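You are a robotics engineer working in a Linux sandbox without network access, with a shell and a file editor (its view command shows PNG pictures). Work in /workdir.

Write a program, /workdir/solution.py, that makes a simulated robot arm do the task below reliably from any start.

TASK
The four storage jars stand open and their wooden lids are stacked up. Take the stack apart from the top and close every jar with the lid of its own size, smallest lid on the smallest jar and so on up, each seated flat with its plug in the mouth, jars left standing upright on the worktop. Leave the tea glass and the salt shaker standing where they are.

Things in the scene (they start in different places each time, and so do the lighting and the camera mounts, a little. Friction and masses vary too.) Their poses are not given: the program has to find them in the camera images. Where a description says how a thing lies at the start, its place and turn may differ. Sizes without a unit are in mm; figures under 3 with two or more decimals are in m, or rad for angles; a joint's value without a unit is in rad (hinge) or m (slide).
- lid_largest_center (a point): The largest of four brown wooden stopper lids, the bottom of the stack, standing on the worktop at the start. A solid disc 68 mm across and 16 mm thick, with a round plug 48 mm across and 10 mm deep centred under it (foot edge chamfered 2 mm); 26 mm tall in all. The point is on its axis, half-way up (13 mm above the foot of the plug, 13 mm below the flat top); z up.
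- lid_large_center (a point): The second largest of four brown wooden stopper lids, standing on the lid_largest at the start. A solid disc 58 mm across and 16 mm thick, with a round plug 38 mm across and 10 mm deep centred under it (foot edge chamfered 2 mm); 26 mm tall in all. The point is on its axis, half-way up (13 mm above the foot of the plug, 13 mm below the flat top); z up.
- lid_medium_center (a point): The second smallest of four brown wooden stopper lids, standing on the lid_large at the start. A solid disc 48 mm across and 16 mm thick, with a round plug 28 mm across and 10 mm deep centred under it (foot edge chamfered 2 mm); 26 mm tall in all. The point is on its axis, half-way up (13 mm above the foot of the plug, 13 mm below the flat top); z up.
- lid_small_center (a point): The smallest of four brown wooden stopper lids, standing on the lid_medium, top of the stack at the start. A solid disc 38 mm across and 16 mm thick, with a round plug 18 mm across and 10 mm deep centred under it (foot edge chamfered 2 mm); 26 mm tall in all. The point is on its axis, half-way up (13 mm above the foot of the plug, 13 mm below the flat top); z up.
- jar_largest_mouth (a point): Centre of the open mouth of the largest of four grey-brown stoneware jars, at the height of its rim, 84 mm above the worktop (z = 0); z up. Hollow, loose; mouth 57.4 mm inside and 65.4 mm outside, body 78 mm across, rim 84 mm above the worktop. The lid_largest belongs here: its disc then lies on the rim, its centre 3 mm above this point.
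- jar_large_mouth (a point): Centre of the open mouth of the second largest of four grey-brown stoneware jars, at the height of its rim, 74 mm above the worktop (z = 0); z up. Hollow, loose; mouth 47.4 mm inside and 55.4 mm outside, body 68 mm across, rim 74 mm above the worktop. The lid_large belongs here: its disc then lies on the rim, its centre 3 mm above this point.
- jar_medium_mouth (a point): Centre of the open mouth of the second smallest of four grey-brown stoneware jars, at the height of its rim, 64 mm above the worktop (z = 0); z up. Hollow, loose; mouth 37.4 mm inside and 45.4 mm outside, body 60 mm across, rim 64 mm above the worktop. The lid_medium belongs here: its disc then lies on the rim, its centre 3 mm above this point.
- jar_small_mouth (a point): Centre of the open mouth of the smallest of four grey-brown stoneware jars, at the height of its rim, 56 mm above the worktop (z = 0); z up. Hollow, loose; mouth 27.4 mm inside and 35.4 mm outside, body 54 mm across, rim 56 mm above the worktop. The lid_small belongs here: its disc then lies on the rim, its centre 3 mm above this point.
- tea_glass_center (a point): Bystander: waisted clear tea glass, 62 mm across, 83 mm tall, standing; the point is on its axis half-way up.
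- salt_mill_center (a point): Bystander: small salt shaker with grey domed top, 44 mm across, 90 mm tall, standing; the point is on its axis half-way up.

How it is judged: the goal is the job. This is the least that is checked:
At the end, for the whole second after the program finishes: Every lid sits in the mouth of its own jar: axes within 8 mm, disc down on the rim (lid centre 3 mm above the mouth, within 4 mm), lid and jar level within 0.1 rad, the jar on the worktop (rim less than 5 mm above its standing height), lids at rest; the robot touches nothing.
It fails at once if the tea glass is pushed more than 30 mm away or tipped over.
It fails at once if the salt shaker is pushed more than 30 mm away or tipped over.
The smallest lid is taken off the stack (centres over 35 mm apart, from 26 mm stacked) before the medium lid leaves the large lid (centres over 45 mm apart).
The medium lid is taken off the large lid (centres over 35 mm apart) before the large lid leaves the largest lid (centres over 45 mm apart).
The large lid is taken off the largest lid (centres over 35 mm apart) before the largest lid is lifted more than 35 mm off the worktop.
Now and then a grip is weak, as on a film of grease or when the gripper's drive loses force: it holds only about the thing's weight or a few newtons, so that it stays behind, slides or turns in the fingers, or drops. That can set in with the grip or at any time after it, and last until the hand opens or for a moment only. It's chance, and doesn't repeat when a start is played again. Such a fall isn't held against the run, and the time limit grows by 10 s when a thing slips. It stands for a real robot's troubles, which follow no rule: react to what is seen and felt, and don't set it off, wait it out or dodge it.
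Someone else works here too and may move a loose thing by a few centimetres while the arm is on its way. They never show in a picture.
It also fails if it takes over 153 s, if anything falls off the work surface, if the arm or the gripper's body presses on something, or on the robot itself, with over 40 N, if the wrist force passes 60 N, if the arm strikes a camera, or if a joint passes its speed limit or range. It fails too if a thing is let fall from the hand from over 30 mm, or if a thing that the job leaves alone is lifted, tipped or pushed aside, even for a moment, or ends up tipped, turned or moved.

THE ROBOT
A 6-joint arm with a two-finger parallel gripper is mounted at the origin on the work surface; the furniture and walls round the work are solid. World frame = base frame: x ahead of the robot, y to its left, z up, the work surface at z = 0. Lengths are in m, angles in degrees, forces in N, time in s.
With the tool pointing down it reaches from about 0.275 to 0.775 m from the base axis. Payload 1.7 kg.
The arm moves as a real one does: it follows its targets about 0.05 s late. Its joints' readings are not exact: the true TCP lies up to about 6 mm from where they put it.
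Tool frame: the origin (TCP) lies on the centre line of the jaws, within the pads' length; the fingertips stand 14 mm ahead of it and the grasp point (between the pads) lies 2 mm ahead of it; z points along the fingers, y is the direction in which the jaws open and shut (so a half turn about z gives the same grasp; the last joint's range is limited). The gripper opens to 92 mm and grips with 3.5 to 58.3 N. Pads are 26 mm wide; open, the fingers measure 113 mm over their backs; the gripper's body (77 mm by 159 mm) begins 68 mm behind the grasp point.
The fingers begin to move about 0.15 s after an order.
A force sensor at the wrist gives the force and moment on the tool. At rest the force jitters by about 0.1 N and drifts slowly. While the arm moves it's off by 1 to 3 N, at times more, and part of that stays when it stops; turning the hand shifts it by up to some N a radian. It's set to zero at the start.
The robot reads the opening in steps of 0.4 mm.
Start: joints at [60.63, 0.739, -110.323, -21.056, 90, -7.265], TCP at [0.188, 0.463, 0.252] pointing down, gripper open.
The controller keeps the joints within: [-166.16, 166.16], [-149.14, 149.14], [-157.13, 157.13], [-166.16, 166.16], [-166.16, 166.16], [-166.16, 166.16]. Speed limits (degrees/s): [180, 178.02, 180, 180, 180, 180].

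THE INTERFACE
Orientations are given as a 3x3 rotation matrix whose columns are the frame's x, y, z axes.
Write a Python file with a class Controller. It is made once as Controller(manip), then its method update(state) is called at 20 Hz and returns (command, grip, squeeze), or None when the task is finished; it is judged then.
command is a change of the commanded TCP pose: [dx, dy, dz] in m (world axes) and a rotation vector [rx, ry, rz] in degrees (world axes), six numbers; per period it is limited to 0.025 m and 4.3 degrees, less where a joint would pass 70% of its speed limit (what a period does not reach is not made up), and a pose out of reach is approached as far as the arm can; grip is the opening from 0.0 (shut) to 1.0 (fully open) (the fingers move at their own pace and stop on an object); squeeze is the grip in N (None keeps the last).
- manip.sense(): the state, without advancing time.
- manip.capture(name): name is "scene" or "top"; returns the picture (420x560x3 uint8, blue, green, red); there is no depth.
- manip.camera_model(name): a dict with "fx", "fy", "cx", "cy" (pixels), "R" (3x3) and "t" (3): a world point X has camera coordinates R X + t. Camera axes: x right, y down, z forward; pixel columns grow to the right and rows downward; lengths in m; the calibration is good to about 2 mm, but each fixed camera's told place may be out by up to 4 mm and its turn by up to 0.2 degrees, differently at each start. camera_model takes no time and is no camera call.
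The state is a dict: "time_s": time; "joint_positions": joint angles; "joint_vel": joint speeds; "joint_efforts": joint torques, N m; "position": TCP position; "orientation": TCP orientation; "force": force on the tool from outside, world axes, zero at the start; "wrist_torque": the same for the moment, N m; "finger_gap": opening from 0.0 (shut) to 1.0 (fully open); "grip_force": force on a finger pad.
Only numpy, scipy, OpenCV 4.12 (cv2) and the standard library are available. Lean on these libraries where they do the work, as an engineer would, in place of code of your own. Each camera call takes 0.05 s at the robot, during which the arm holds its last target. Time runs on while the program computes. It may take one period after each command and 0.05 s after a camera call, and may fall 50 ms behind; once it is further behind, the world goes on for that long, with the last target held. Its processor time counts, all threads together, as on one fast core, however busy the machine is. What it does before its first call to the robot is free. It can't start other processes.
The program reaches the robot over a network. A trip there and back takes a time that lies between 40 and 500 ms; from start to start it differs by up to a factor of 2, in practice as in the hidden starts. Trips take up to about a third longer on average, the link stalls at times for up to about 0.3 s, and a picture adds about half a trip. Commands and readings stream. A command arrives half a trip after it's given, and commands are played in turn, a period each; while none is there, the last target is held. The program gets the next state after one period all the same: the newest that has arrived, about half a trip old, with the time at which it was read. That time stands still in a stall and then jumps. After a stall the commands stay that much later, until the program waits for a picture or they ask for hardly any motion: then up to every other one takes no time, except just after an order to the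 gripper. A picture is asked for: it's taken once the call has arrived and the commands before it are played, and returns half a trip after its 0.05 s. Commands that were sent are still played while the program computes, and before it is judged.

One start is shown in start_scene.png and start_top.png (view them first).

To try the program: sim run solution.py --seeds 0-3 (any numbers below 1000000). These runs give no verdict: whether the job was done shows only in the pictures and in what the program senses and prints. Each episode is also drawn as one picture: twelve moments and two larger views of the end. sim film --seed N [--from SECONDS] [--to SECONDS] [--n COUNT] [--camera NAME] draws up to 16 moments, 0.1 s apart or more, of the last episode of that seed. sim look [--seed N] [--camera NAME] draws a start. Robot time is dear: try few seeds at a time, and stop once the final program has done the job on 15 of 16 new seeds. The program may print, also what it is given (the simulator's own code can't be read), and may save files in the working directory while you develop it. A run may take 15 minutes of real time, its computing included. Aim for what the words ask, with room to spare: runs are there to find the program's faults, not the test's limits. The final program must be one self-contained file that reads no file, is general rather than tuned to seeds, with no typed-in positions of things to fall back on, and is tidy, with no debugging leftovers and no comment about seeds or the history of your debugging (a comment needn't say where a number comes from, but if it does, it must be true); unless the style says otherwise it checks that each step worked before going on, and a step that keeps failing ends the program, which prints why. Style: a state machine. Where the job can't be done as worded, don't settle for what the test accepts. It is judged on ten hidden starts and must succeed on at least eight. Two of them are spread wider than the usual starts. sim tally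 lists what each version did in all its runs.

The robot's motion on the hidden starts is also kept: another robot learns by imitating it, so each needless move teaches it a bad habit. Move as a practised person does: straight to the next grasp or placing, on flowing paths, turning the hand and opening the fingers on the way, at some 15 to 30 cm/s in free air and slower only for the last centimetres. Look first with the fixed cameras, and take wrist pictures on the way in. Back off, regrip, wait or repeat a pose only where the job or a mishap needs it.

View /workdir/start_scene.png

View /workdir/start_top.png

```bash
cd /workdir; ls -la; sim --help; sim run --help; sim look --help; sim film --help; nproc; python3 -V
```

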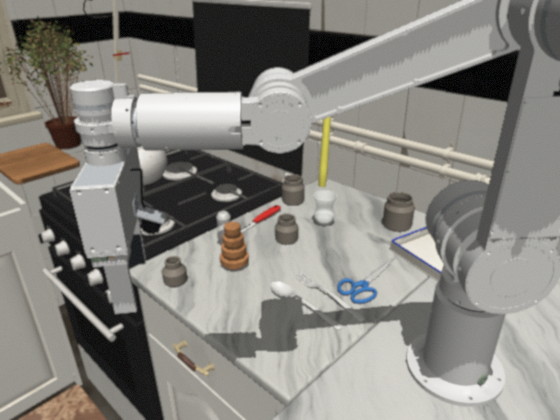

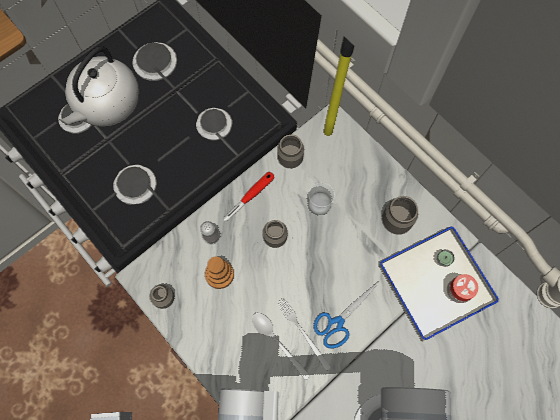

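```text
total 732
drwxr-xr-x  3 agent agent   4096 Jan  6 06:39 .
drwxr-xr-x 23 root  root    4096 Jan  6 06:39 ..
drwxr-xr-x  2 agent agent   4096 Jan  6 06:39 pics
-rw-r--r--  1 agent agent 363555 Jan  1  1970 start_scene.png
-rw-r--r--  1 agent agent 371618 Jan  1  1970 start_top.png
usage: sim [-h] {run,look,film,tally} ...

positional arguments:
  {run,look,film,tally}

options:
  -h, --help            show this help message and exit
usage: sim run [-h] [--seeds SEEDS] [--film] program

positional arguments:
  program

options:
  -h, --help     show this help message and exit
  --seeds SEEDS
  --film
usage: sim look [-h] [--seed SEED] [--camera CAMERA]

options:
  -h, --help       show this help message and exit
  --seed SEED
  --camera CAMERA
usage: sim film [-h] [--seed SEED] [--from START] [--to STOP] [--n N]
                [--camera CAMERA]

options:
  -h, --help       show this help message and exit
  --seed SEED
  --from START
  --to STOP
  --n N
  --camera CAMERA
4
Python 3.13.15
```

```bash
cd /workdir; mkdir -p data; cat > probe.py <<'E'
import numpy as np, cv2, pickle, time, os
class Controller:
    def __init__(s, m):
        s.m=m
        d={'state':m.sense()}
        for n in ('scene','top'):
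            d[n]=m.capture(n); d[n+'_cam']=m.camera_model(n)
            print(n, d[n+'_cam'], m.sense()['time_s'])
        print(d['state'], os.getcwd(), [a for a in dir(m) if a[0]!='_'])
        k=int(d['top'].astype(np.int64).sum())
        print('key',k)
        pickle.dump(d,open(f'data/s_{k}.pkl','wb'))
    def update(s, st):
        return None
E
time sim run probe.py --seeds 0-1; ls data pics; time sim look --seed 2; ls pics; sim tally
```

```text
seed 0: ran (1.64 s)
  peaks (forces smoothed over 0.04 s; joint_speed as a share of its limit): {'wrist_N': 0.02, 'joint_speed': 0.0}
  printed:
    scene {'fx': 455.66861790546164, 'fy': 455.66861790546164, 'cx': 278.5987383301335, 'cy': 210.40628406079205, 'R': array([[-0.53599276, -0.84385179, -0.02501817],
           [-0.38126927,  0.26839991, -0.88464413],
           [ 0.75322341, -0.46462419, -0.46559516]]), 't': array([0.26697907, 0.26249866, 0.77120262])} 0.125
    top {'fx': 571.3466135629615, 'fy': 571.3466135629615, 'cx': 279.76257751538736, 'cy': 215.51539676016674, 'R': array([[-0.39562725, -0.91840892,  0.00203466],
           [-0.87183637,  0.37486659, -0.31524019],
           [ 0.28875668, -0.1264915 , -0.94900974]]), 't': array([0.23617636, 0.47305486, 1.250939  ])} 0.2667
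    {'time_s': 0.0, 'joint_positions': array([  60.62997377,    0.76151956, -110.35185572,  -21.03906679,
             90.00022805,   -7.2662089 ]), 'joint_vel': array([ 0.04108977, -0.03435018, -0.1143217 , -0.07133904, -0.07825297,
           -0.00616885]), 'joint_efforts': array([ 3.84958874e-02, -1.32150168e+01,  1.31434624e+01, -3.22636884e+00,
           -1.05889689e-02,  1.96539380e-02]), 'position': array([0.18801985, 0.46303508, 0.25195929]), 'orientation': array([[ 3.76285583e-01,  9.26503508e-01, -6.39543958e-04],
           [ 9.26502836e-01, -3.76286089e-01, -1.12828194e-03],
           [-1.28600867e-03, -1.67983063e-04, -9.99999159e-01]]), 'force': array([0., 0., 0.]), 'wrist_torque': array([-3.87650752e-05, -5.45436992e-04,  3.29940509e-04]), 'grip_force': 0.0, 'finger_gap': 1.000652599521427} /workdir ['Unreachable', 'camera_model', 'capture', 'sense']
    key 81433915
seed 1: ran (1.65 s)
  peaks (forces smoothed over 0.04 s; joint_speed as a share of its limit): {'wrist_N': 0.02, 'joint_speed': 0.0}
  printed:
    scene {'fx': 455.66861790546164, 'fy': 455.66861790546164, 'cx': 278.5987383301335, 'cy': 210.40628406079205, 'R': array([[-0.50579884, -0.86263973, -0.00449785],
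           [-0.39983897,  0.23905468, -0.88486251],
           [ 0.76439279, -0.44576402, -0.46583056]]), 't': array([0.2976643 , 0.27733807, 0.76380797])} 0.1333
    top {'fx': 571.3466135629615, 'fy': 571.3466135629615, 'cx': 279.76257751538736, 'cy': 215.51539676016674, 'R': array([[-0.46922795, -0.88304658, -0.00733911],
           [-0.84227078,  0.45002701, -0.29674169],
           [ 0.26533953, -0.13305798, -0.95492958]]), 't': array([0.24327648, 0.43538717, 1.25864771])} 0.2917
    {'time_s': 0.0, 'joint_positions': array([  60.630483  ,    0.76198625, -110.35256589,  -21.03957368,
             90.0003719 ,   -7.26486195]), 'joint_vel': array([-0.03034583,  0.01600693, -0.09908571, -0.0326451 ,  0.12053001,
            0.08396647]), 'joint_efforts': array([  0.04910543, -13.2791726 ,  13.16767706,  -3.21910312,
             0.04347488,   0.04564441]), 'position': array([0.18801419, 0.46303508, 0.25195092]), 'orientation': array([[ 3.76299122e-01,  9.26498004e-01, -6.47456765e-04],
           [ 9.26497322e-01, -3.76299640e-01, -1.13724663e-03],
           [-1.29729448e-03, -1.71922050e-04, -9.99999144e-01]]), 'force': array([0., 0., 0.]), 'wrist_torque': array([0.00632193, 0.00421437, 0.00238217]), 'grip_force': 0.0, 'finger_gap': 1.000652599521427} /workdir ['Unreachable', 'camera_model', 'capture', 'sense']
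    key 77207268
2 run
data:
s_77207268.pkl
s_81433915.pkl

pics:
picture: /workdir/pics/look_1.png
look_1.png
version 1, probe.py: 2 runs, on seeds 0-1; peak wrist force 0 N, highest fall 0 mm, largest shift of a thing to be left alone 2 mm
The program as it stands hasn't run.

real	0m10.777s
user	0m0.035s
sys	0m0.025s

real	0m4.425s
user	0m0.068s
sys	0m0.006s
```

```bash
cd /workdir; sim run probe.py --seeds 2-15 | grep -E "^seed|key|^    top|\]\), 't'" | cut -c1-200 | grep -E "seed|key"; cat > mont.py <<'E'
import pickle,glob,cv2,numpy as np,os
fs=sorted(glob.glob('data/s_*.pkl'),key=os.path.getmtime)
print(fs)
for n in('top','scene'):
    ims=[pickle.load(open(f,'rb'))[n] for f in fs]
    for k in range(0,len(ims),6):
        s=ims[k:k+6]; s+= [s[0]*0]*(6-len(s))
        cv2.imwrite(f'pics/m_{n}{k//6}.png',np.vstack([np.hstack(s[:3]),np.hstack(s[3:])]))
for f in fs:
    d=pickle.load(open(f,'rb'))
    print([np.round(-d[c+'_cam']['R'].T@d[c+'_cam']['t'],3) for c in('top','scene')], d['state']['position'].round(3))
E
python3 mont.py
```

View /workdir/pics/m_top0.png

View /workdir/pics/m_scene0.png

```text
seed 2: ran (1.78 s)
    key 79011727
seed 3: ran (1.7 s)
    key 79247539
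seed 4: ran (1.84 s)
    key 83130603
seed 5: ran (1.85 s)
    key 78865733
seed 6: ran (1.75 s)
    key 72910500
seed 7: ran (1.7 s)
    key 70119482
seed 8: ran (1.78 s)
    key 81146738
seed 9: ran (1.63 s)
    key 81147764
seed 10: ran (1.78 s)
    key 84602164
seed 11: ran (1.63 s)
    key 79422866
seed 12: ran (1.74 s)
    key 80940584
seed 13: ran (1.65 s)
    key 79908376
seed 14: ran (1.62 s)
    key 83387911
seed 15: ran (1.62 s)
    key 83983159
['data/s_81433915.pkl', 'data/s_77207268.pkl', 'data/s_79011727.pkl', 'data/s_79247539.pkl', 'data/s_78865733.pkl', 'data/s_83130603.pkl', 'data/s_72910500.pkl', 'data/s_70119482.pkl', 'data/s_81147764.pkl', 'data/s_81146738.pkl', 'data/s_84602164.pkl', 'data/s_79422866.pkl', 'data/s_80940584.pkl', 'data/s_79908376.pkl', 'data/s_83387911.pkl', 'data/s_83983159.pkl']
[array([0.145, 0.198, 1.336]), array([-0.338,  0.513,  0.598])] [0.188 0.463 0.252]
[array([0.147, 0.186, 1.333]), array([-0.322,  0.531,  0.603])] [0.188 0.463 0.252]
[array([0.131, 0.18 , 1.36 ]), array([-0.342,  0.511,  0.609])] [0.188 0.463 0.252]
[array([0.147, 0.179, 1.355]), array([-0.333,  0.522,  0.613])] [0.188 0.463 0.252]
[array([0.122, 0.185, 1.36 ]), array([-0.332,  0.54 ,  0.6  ])] [0.188 0.463 0.252]
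[array([0.149, 0.185, 1.33 ]), array([-0.326,  0.534,  0.622])] [0.188 0.463 0.252]
[array([0.131, 0.166, 1.359]), array([-0.32 ,  0.539,  0.624])] [0.188 0.463 0.252]
[array([0.149, 0.196, 1.329]), array([-0.351,  0.518,  0.596])] [0.188 0.463 0.252]
[array([0.119, 0.179, 1.356]), array([-0.34 ,  0.544,  0.599])] [0.188 0.463 0.252]
[array([0.121, 0.193, 1.35 ]), array([-0.354,  0.531,  0.619])] [0.188 0.463 0.252]
[array([0.135, 0.183, 1.363]), array([-0.351,  0.532,  0.597])] [0.188 0.463 0.252]
[array([0.124, 0.184, 1.33 ]), array([-0.35 ,  0.536,  0.62 ])] [0.188 0.463 0.252]
[array([0.128, 0.177, 1.362]), array([-0.321,  0.527,  0.615])] [0.188 0.463 0.252]
[array([0.146, 0.171, 1.338]), array([-0.332,  0.53 ,  0.601])] [0.188 0.463 0.252]
[array([0.123, 0.179, 1.33 ]), array([-0.332,  0.527,  0.598])] [0.188 0.463 0.252]
[array([0.125, 0.17 , 1.329]), array([-0.356,  0.526,  0.597])] [0.188 0.463 0.252]
```

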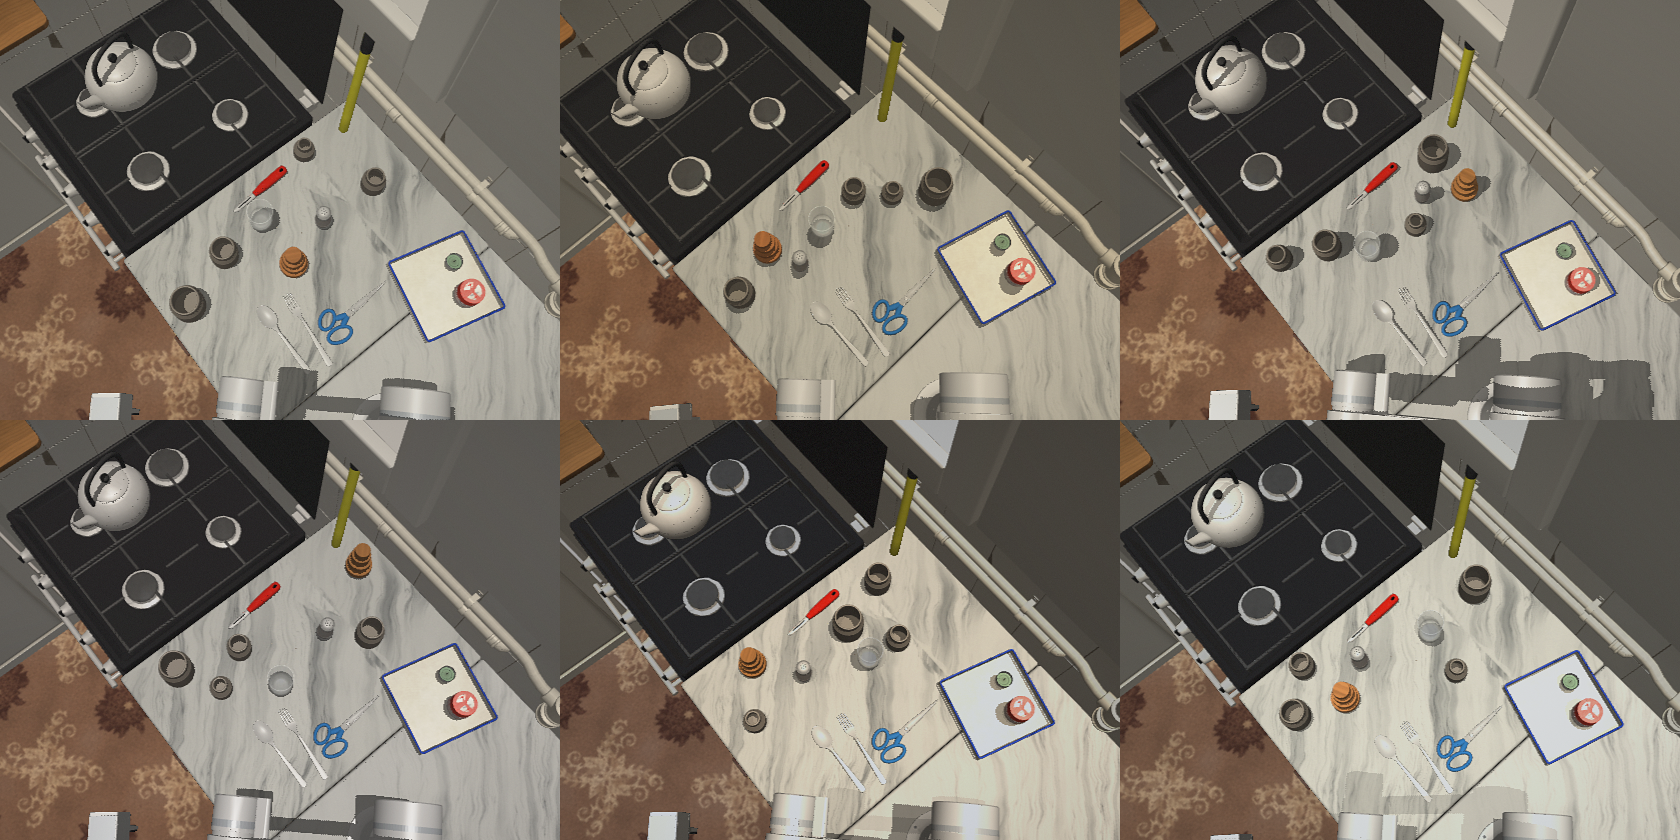

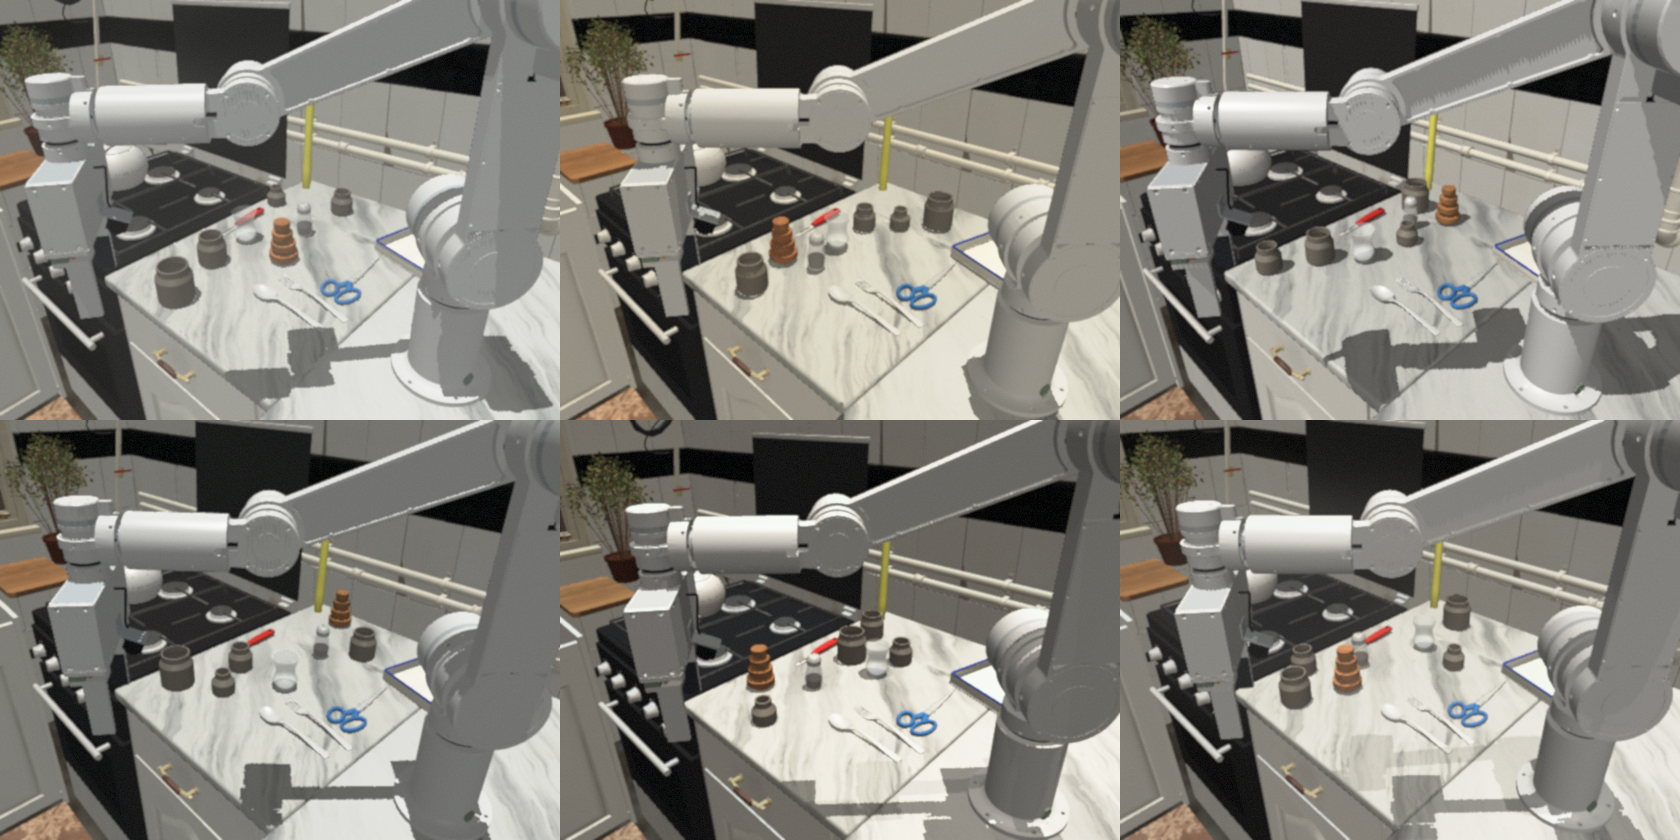

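```bash
cd /workdir; cat > common.py <<'E'
import pickle,glob,cv2,numpy as np,os
KEYS=[81433915,77207268,79011727,79247539,83130603,78865733,72910500,70119482,81146738,81147764,84602164,79422866,80940584,79908376,83387911,83983159]
def load(i): return pickle.load(open(f'data/s_{KEYS[i]}.pkl','rb'))
def proj(c,X):
    P=np.asarray(X)@c['R'].T+c['t']; return np.stack([c['fx']*P[...,0]/P[...,2]+c['cx'],c['fy']*P[...,1]/P[...,2]+c['cy']],-1)
E
cat > z.py <<'E'
from common import *
d=load(0)
xs=np.arange(1.0,-0.1,-0.001); ys=np.arange(0.6,-0.6,-0.001)
X,Y=np.meshgrid(xs,ys,indexing='ij')
uv=proj(d['top_cam'],np.stack([X,Y,0*X],-1)).astype(np.float32)
im=cv2.remap(d['top'],uv[...,0],uv[...,1],cv2.INTER_CUBIC)
for k in range(0,1100,100): cv2.line(im,(0,k),(1200,k),(0,255,255),1); cv2.putText(im,f'x{1-k/1000:.1f}',(0,k+12),0,.45,(0,255,255))
for k in range(0,1200,100): cv2.line(im,(k,0),(k,1100),(0,255,255),1); cv2.putText(im,f'y{.6-k/1000:.1f}',(k,30),0,.45,(0,255,255))
cv2.imwrite('pics/map.png',im)
a=[cv2.resize(load(i)['top'][120:340,140:420],None,fx=3.4,fy=3.4,interpolation=cv2.INTER_NEAREST) for i in (0,2,5,7)]
cv2.imwrite('pics/z.png',np.vstack([np.hstack(a[:2]),np.hstack(a[2:])]))
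a=[cv2.resize(load(i)['scene'][150:330,110:390],None,fx=3.4,fy=3.4,interpolation=cv2.INTER_CUBIC) for i in (0,2,5,7)]
cv2.imwrite('pics/z2.png',np.vstack([np.hstack(a[:2]),np.hstack(a[2:])]))
E
python3 z.py
```

View /workdir/pics/map.png

View /workdir/pics/z.png

View /workdir/pics/z2.png

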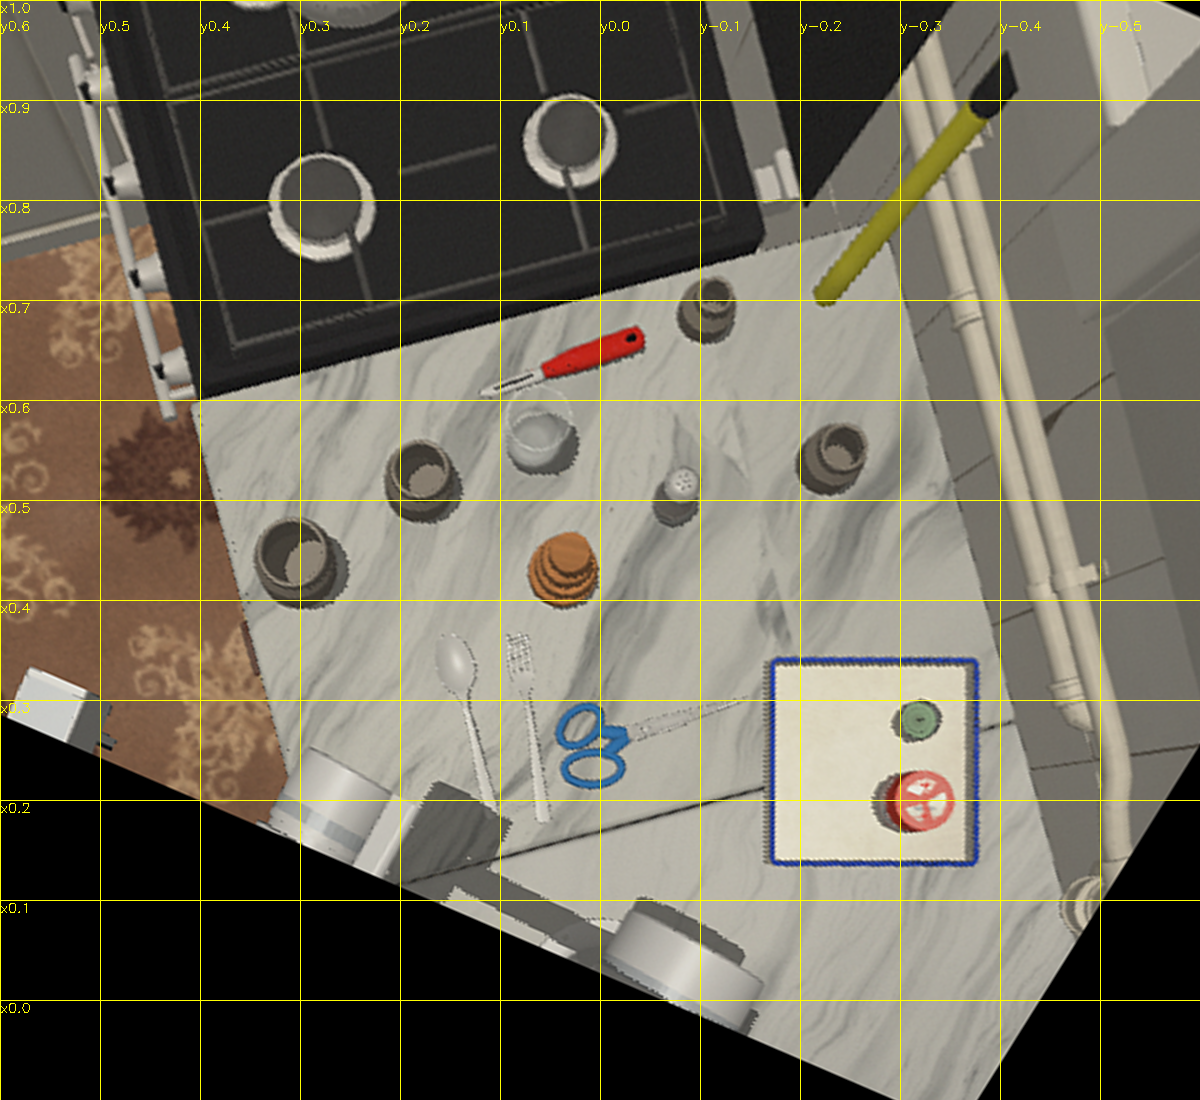

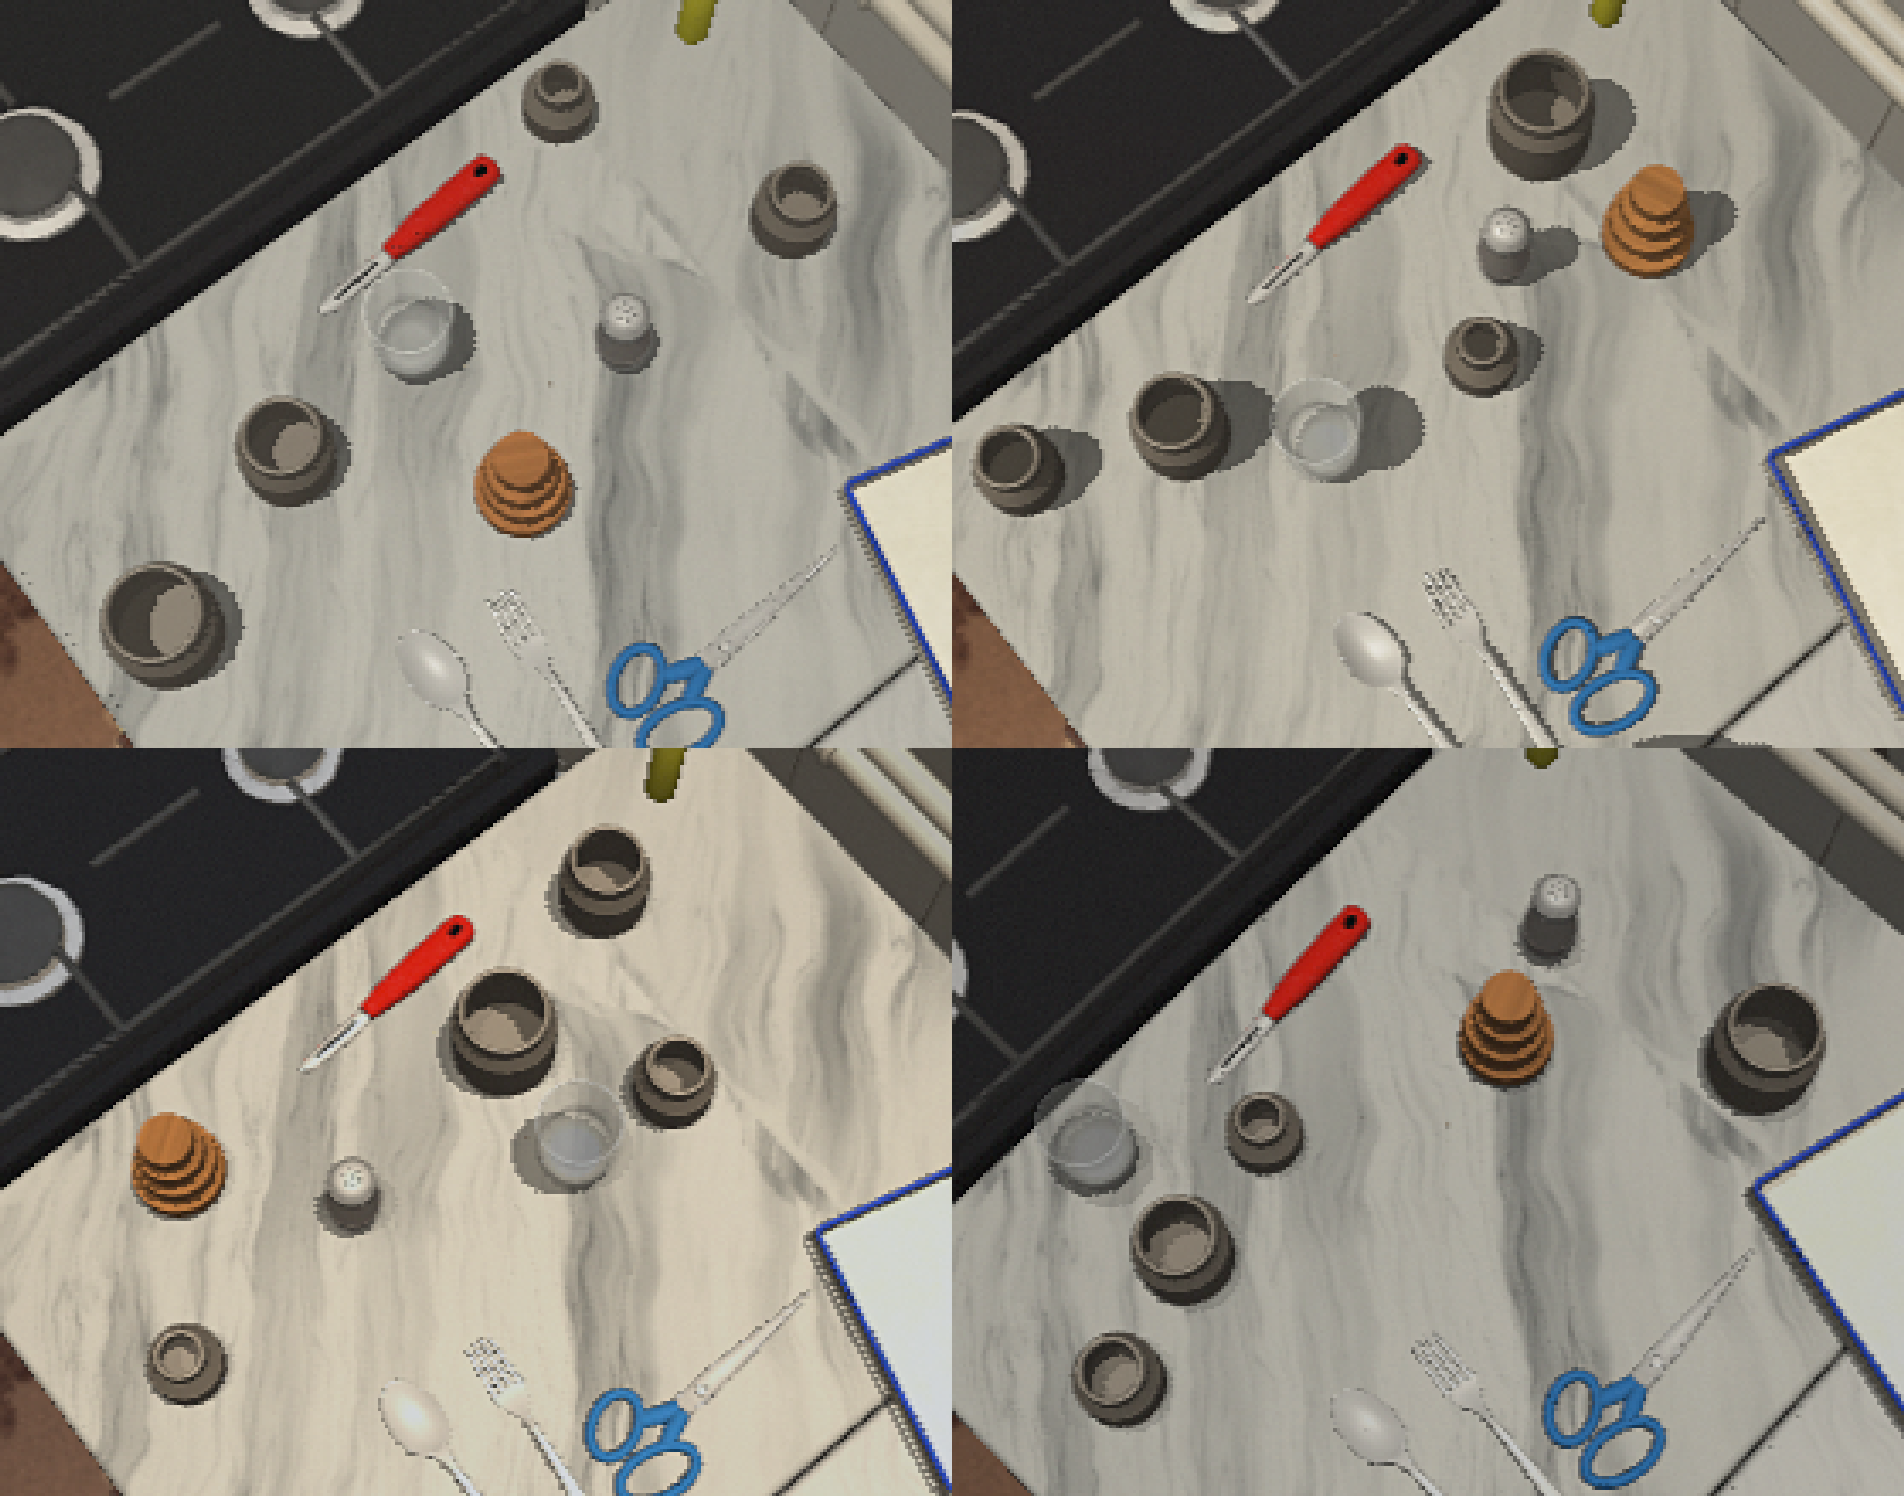

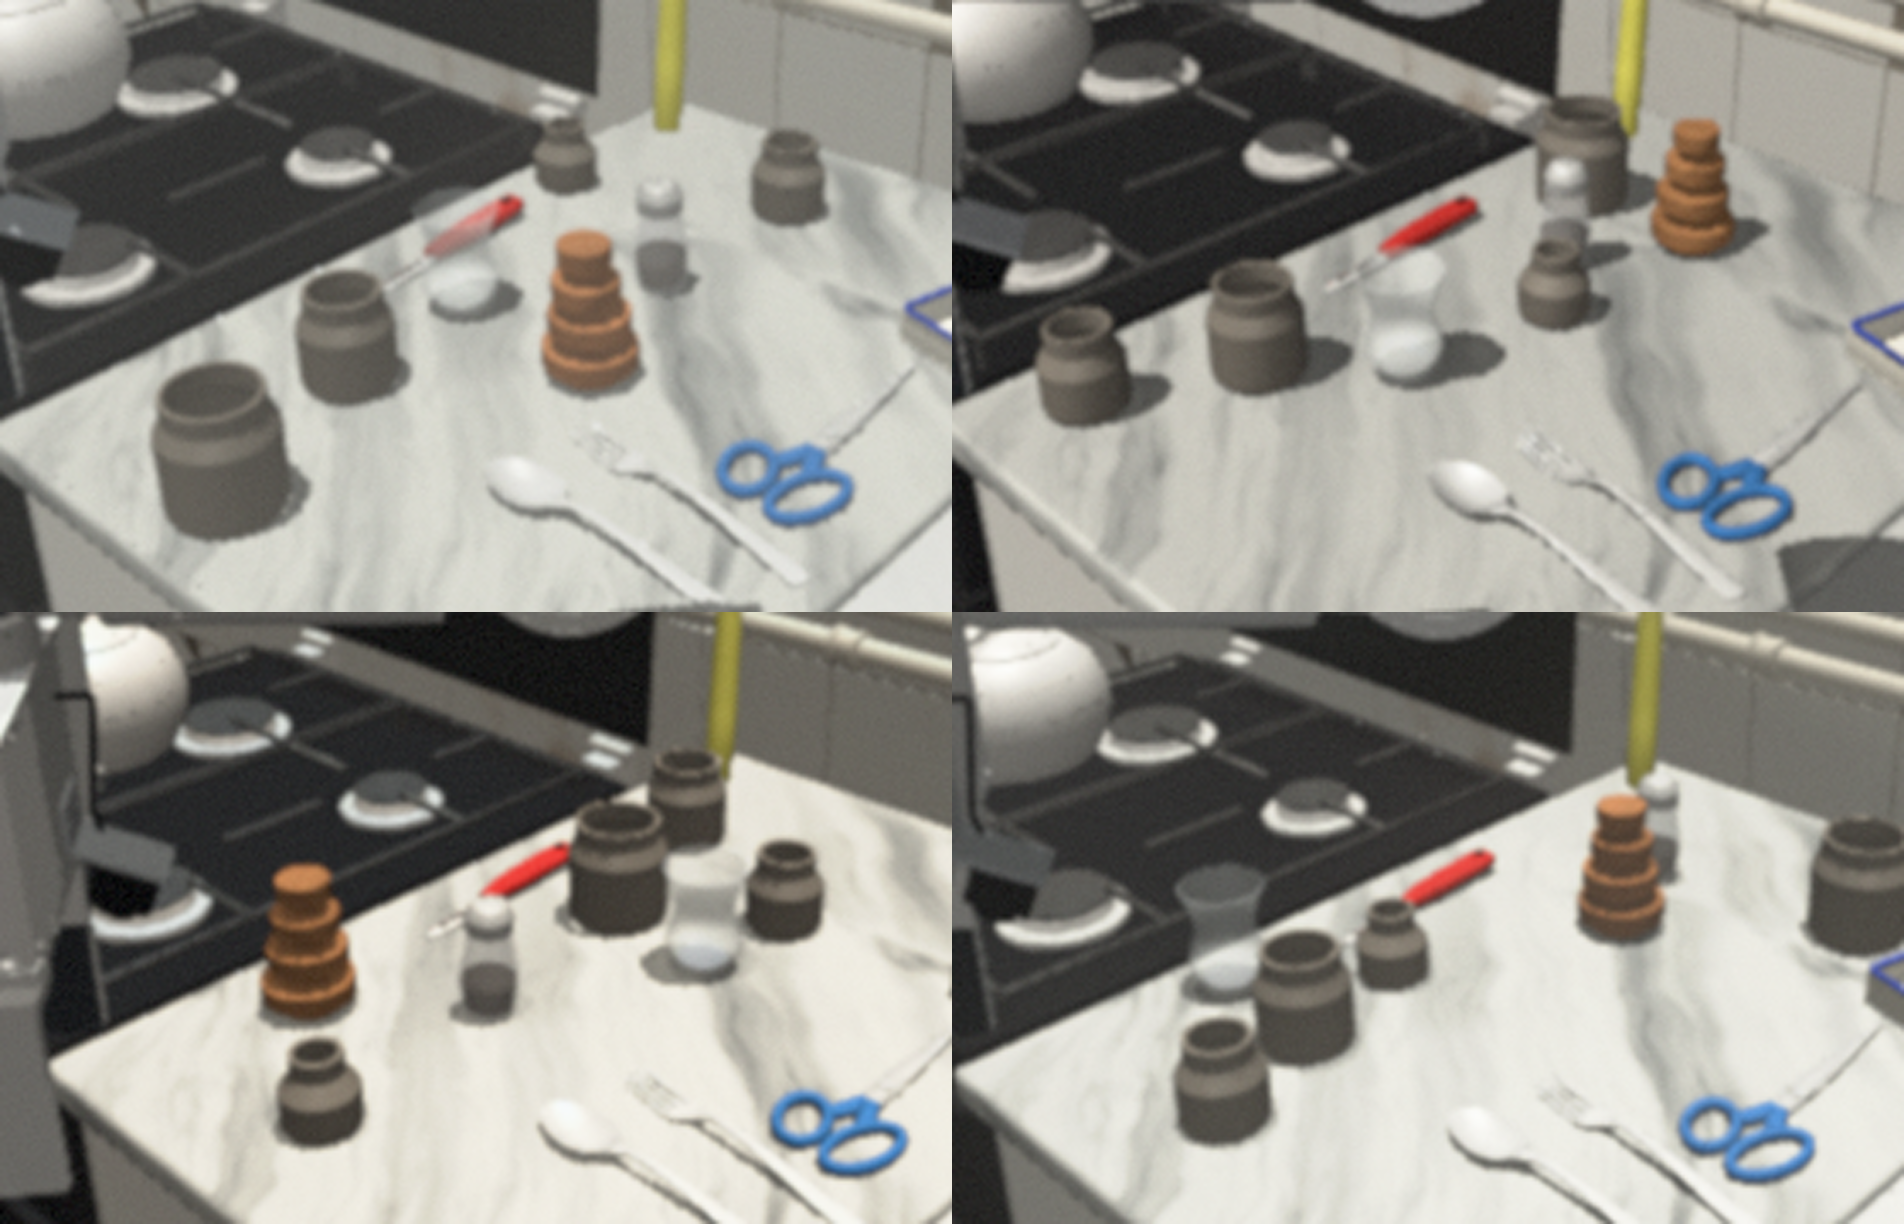

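```bash
cd /workdir; cat > z.py <<'E'
from common import *
rows=[]
for i in (0,2,5,7):
  d=load(i); r=[]
  for n,sl in (('top',np.s_[130:330,140:420]),('scene',np.s_[140:340,130:410])):
    im=d[n][sl].astype(np.float32)
    w=np.median(im[100:180,100:220].reshape(-1,3),0); print(i,n,w)
    q=cv2.GaussianBlur(im/w,(0,0),0.7)+0.02
    ch=np.log(q[...,2]/q[...,0])
    lum=q.mean(2)
    r+= [np.clip(ch*600+60,0,255), np.clip(lum*200,0,255)]
  rows.append(np.hstack(r))
cv2.imwrite('pics/z.png',cv2.resize(np.vstack(rows).astype(np.uint8),None,fx=1.75,fy=1.75))
d=load(0);np.set_printoptions(linewidth=200)
print(d['top'][288:324,188]);print(d['scene'][255:310:2,175]);print(d['top'][246:280:2,293])
E
python3 z.py
```

View /workdir/pics/z.png

```text
0 top [160. 172. 175.]
0 scene [199. 208. 207.]
2 top [161. 175. 179.]
2 scene [182. 191. 193.]
5 top [175. 195. 204.]
5 scene [213. 225. 228.]
7 top [155. 165. 167.]
7 scene [221. 229. 229.]
[[ 52  59  63]
 [ 50  56  61]
 [ 54  59  64]
 [ 57  63  69]
 [ 52  60  65]
 [ 53  59  64]
 [109 122 131]
 [119 133 143]
 [118 132 141]
 [118 132 142]
 [116 130 141]
 [117 132 141]
 [116 130 140]
 [116 131 141]
 [116 132 140]
 [116 131 140]
 [116 130 140]
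 [116 131 140]
 [116 130 139]
 [117 131 140]
 [116 131 140]
 [115 130 140]
 [117 132 141]
 [120 135 145]
 [ 97 109 119]
 [138 154 163]
 [ 59  67  72]
 [ 62  69  74]
 [ 77  86  94]
 [ 78  88  94]
 [ 77  87  95]
 [ 53  60  65]
 [ 54  60  66]
 [ 50  58  62]
 [ 79  86  91]
 [172 182 187]]
[[163 171 171]
 [100 107 112]
 [ 82  90  93]
 [ 82  88  92]
 [ 78  84  87]
 [ 75  81  84]
 [ 79  87  89]
 [ 78  84  87]
 [ 90  97 102]
 [101 110 116]
 [ 83  89  93]
 [ 82  89  92]
 [100 109 113]
 [110 120 124]
 [111 121 126]
 [108 117 120]
 [ 87  95  98]
 [ 85  88  93]
 [ 85  93  96]
 [ 84  90  93]
 [ 89  95  98]
 [ 84  90  92]
 [ 87  91  94]
 [ 85  90  94]
 [ 84  91  94]
 [ 85  92  95]
 [ 87  94  96]
 [151 158 157]]
[[139 159 174]
 [ 67 114 174]
 [ 63 106 159]
 [ 63 107 160]
 [ 66 112 168]
 [ 64 108 160]
 [ 64 108 164]
 [ 61 102 155]
 [ 60  99 150]
 [ 35  54  76]
 [ 68 114 174]
 [ 31  49  71]
 [ 68 113 171]
 [ 45  75 110]
 [ 64 105 162]
 [ 49  83 124]
 [178 189 190]]
```

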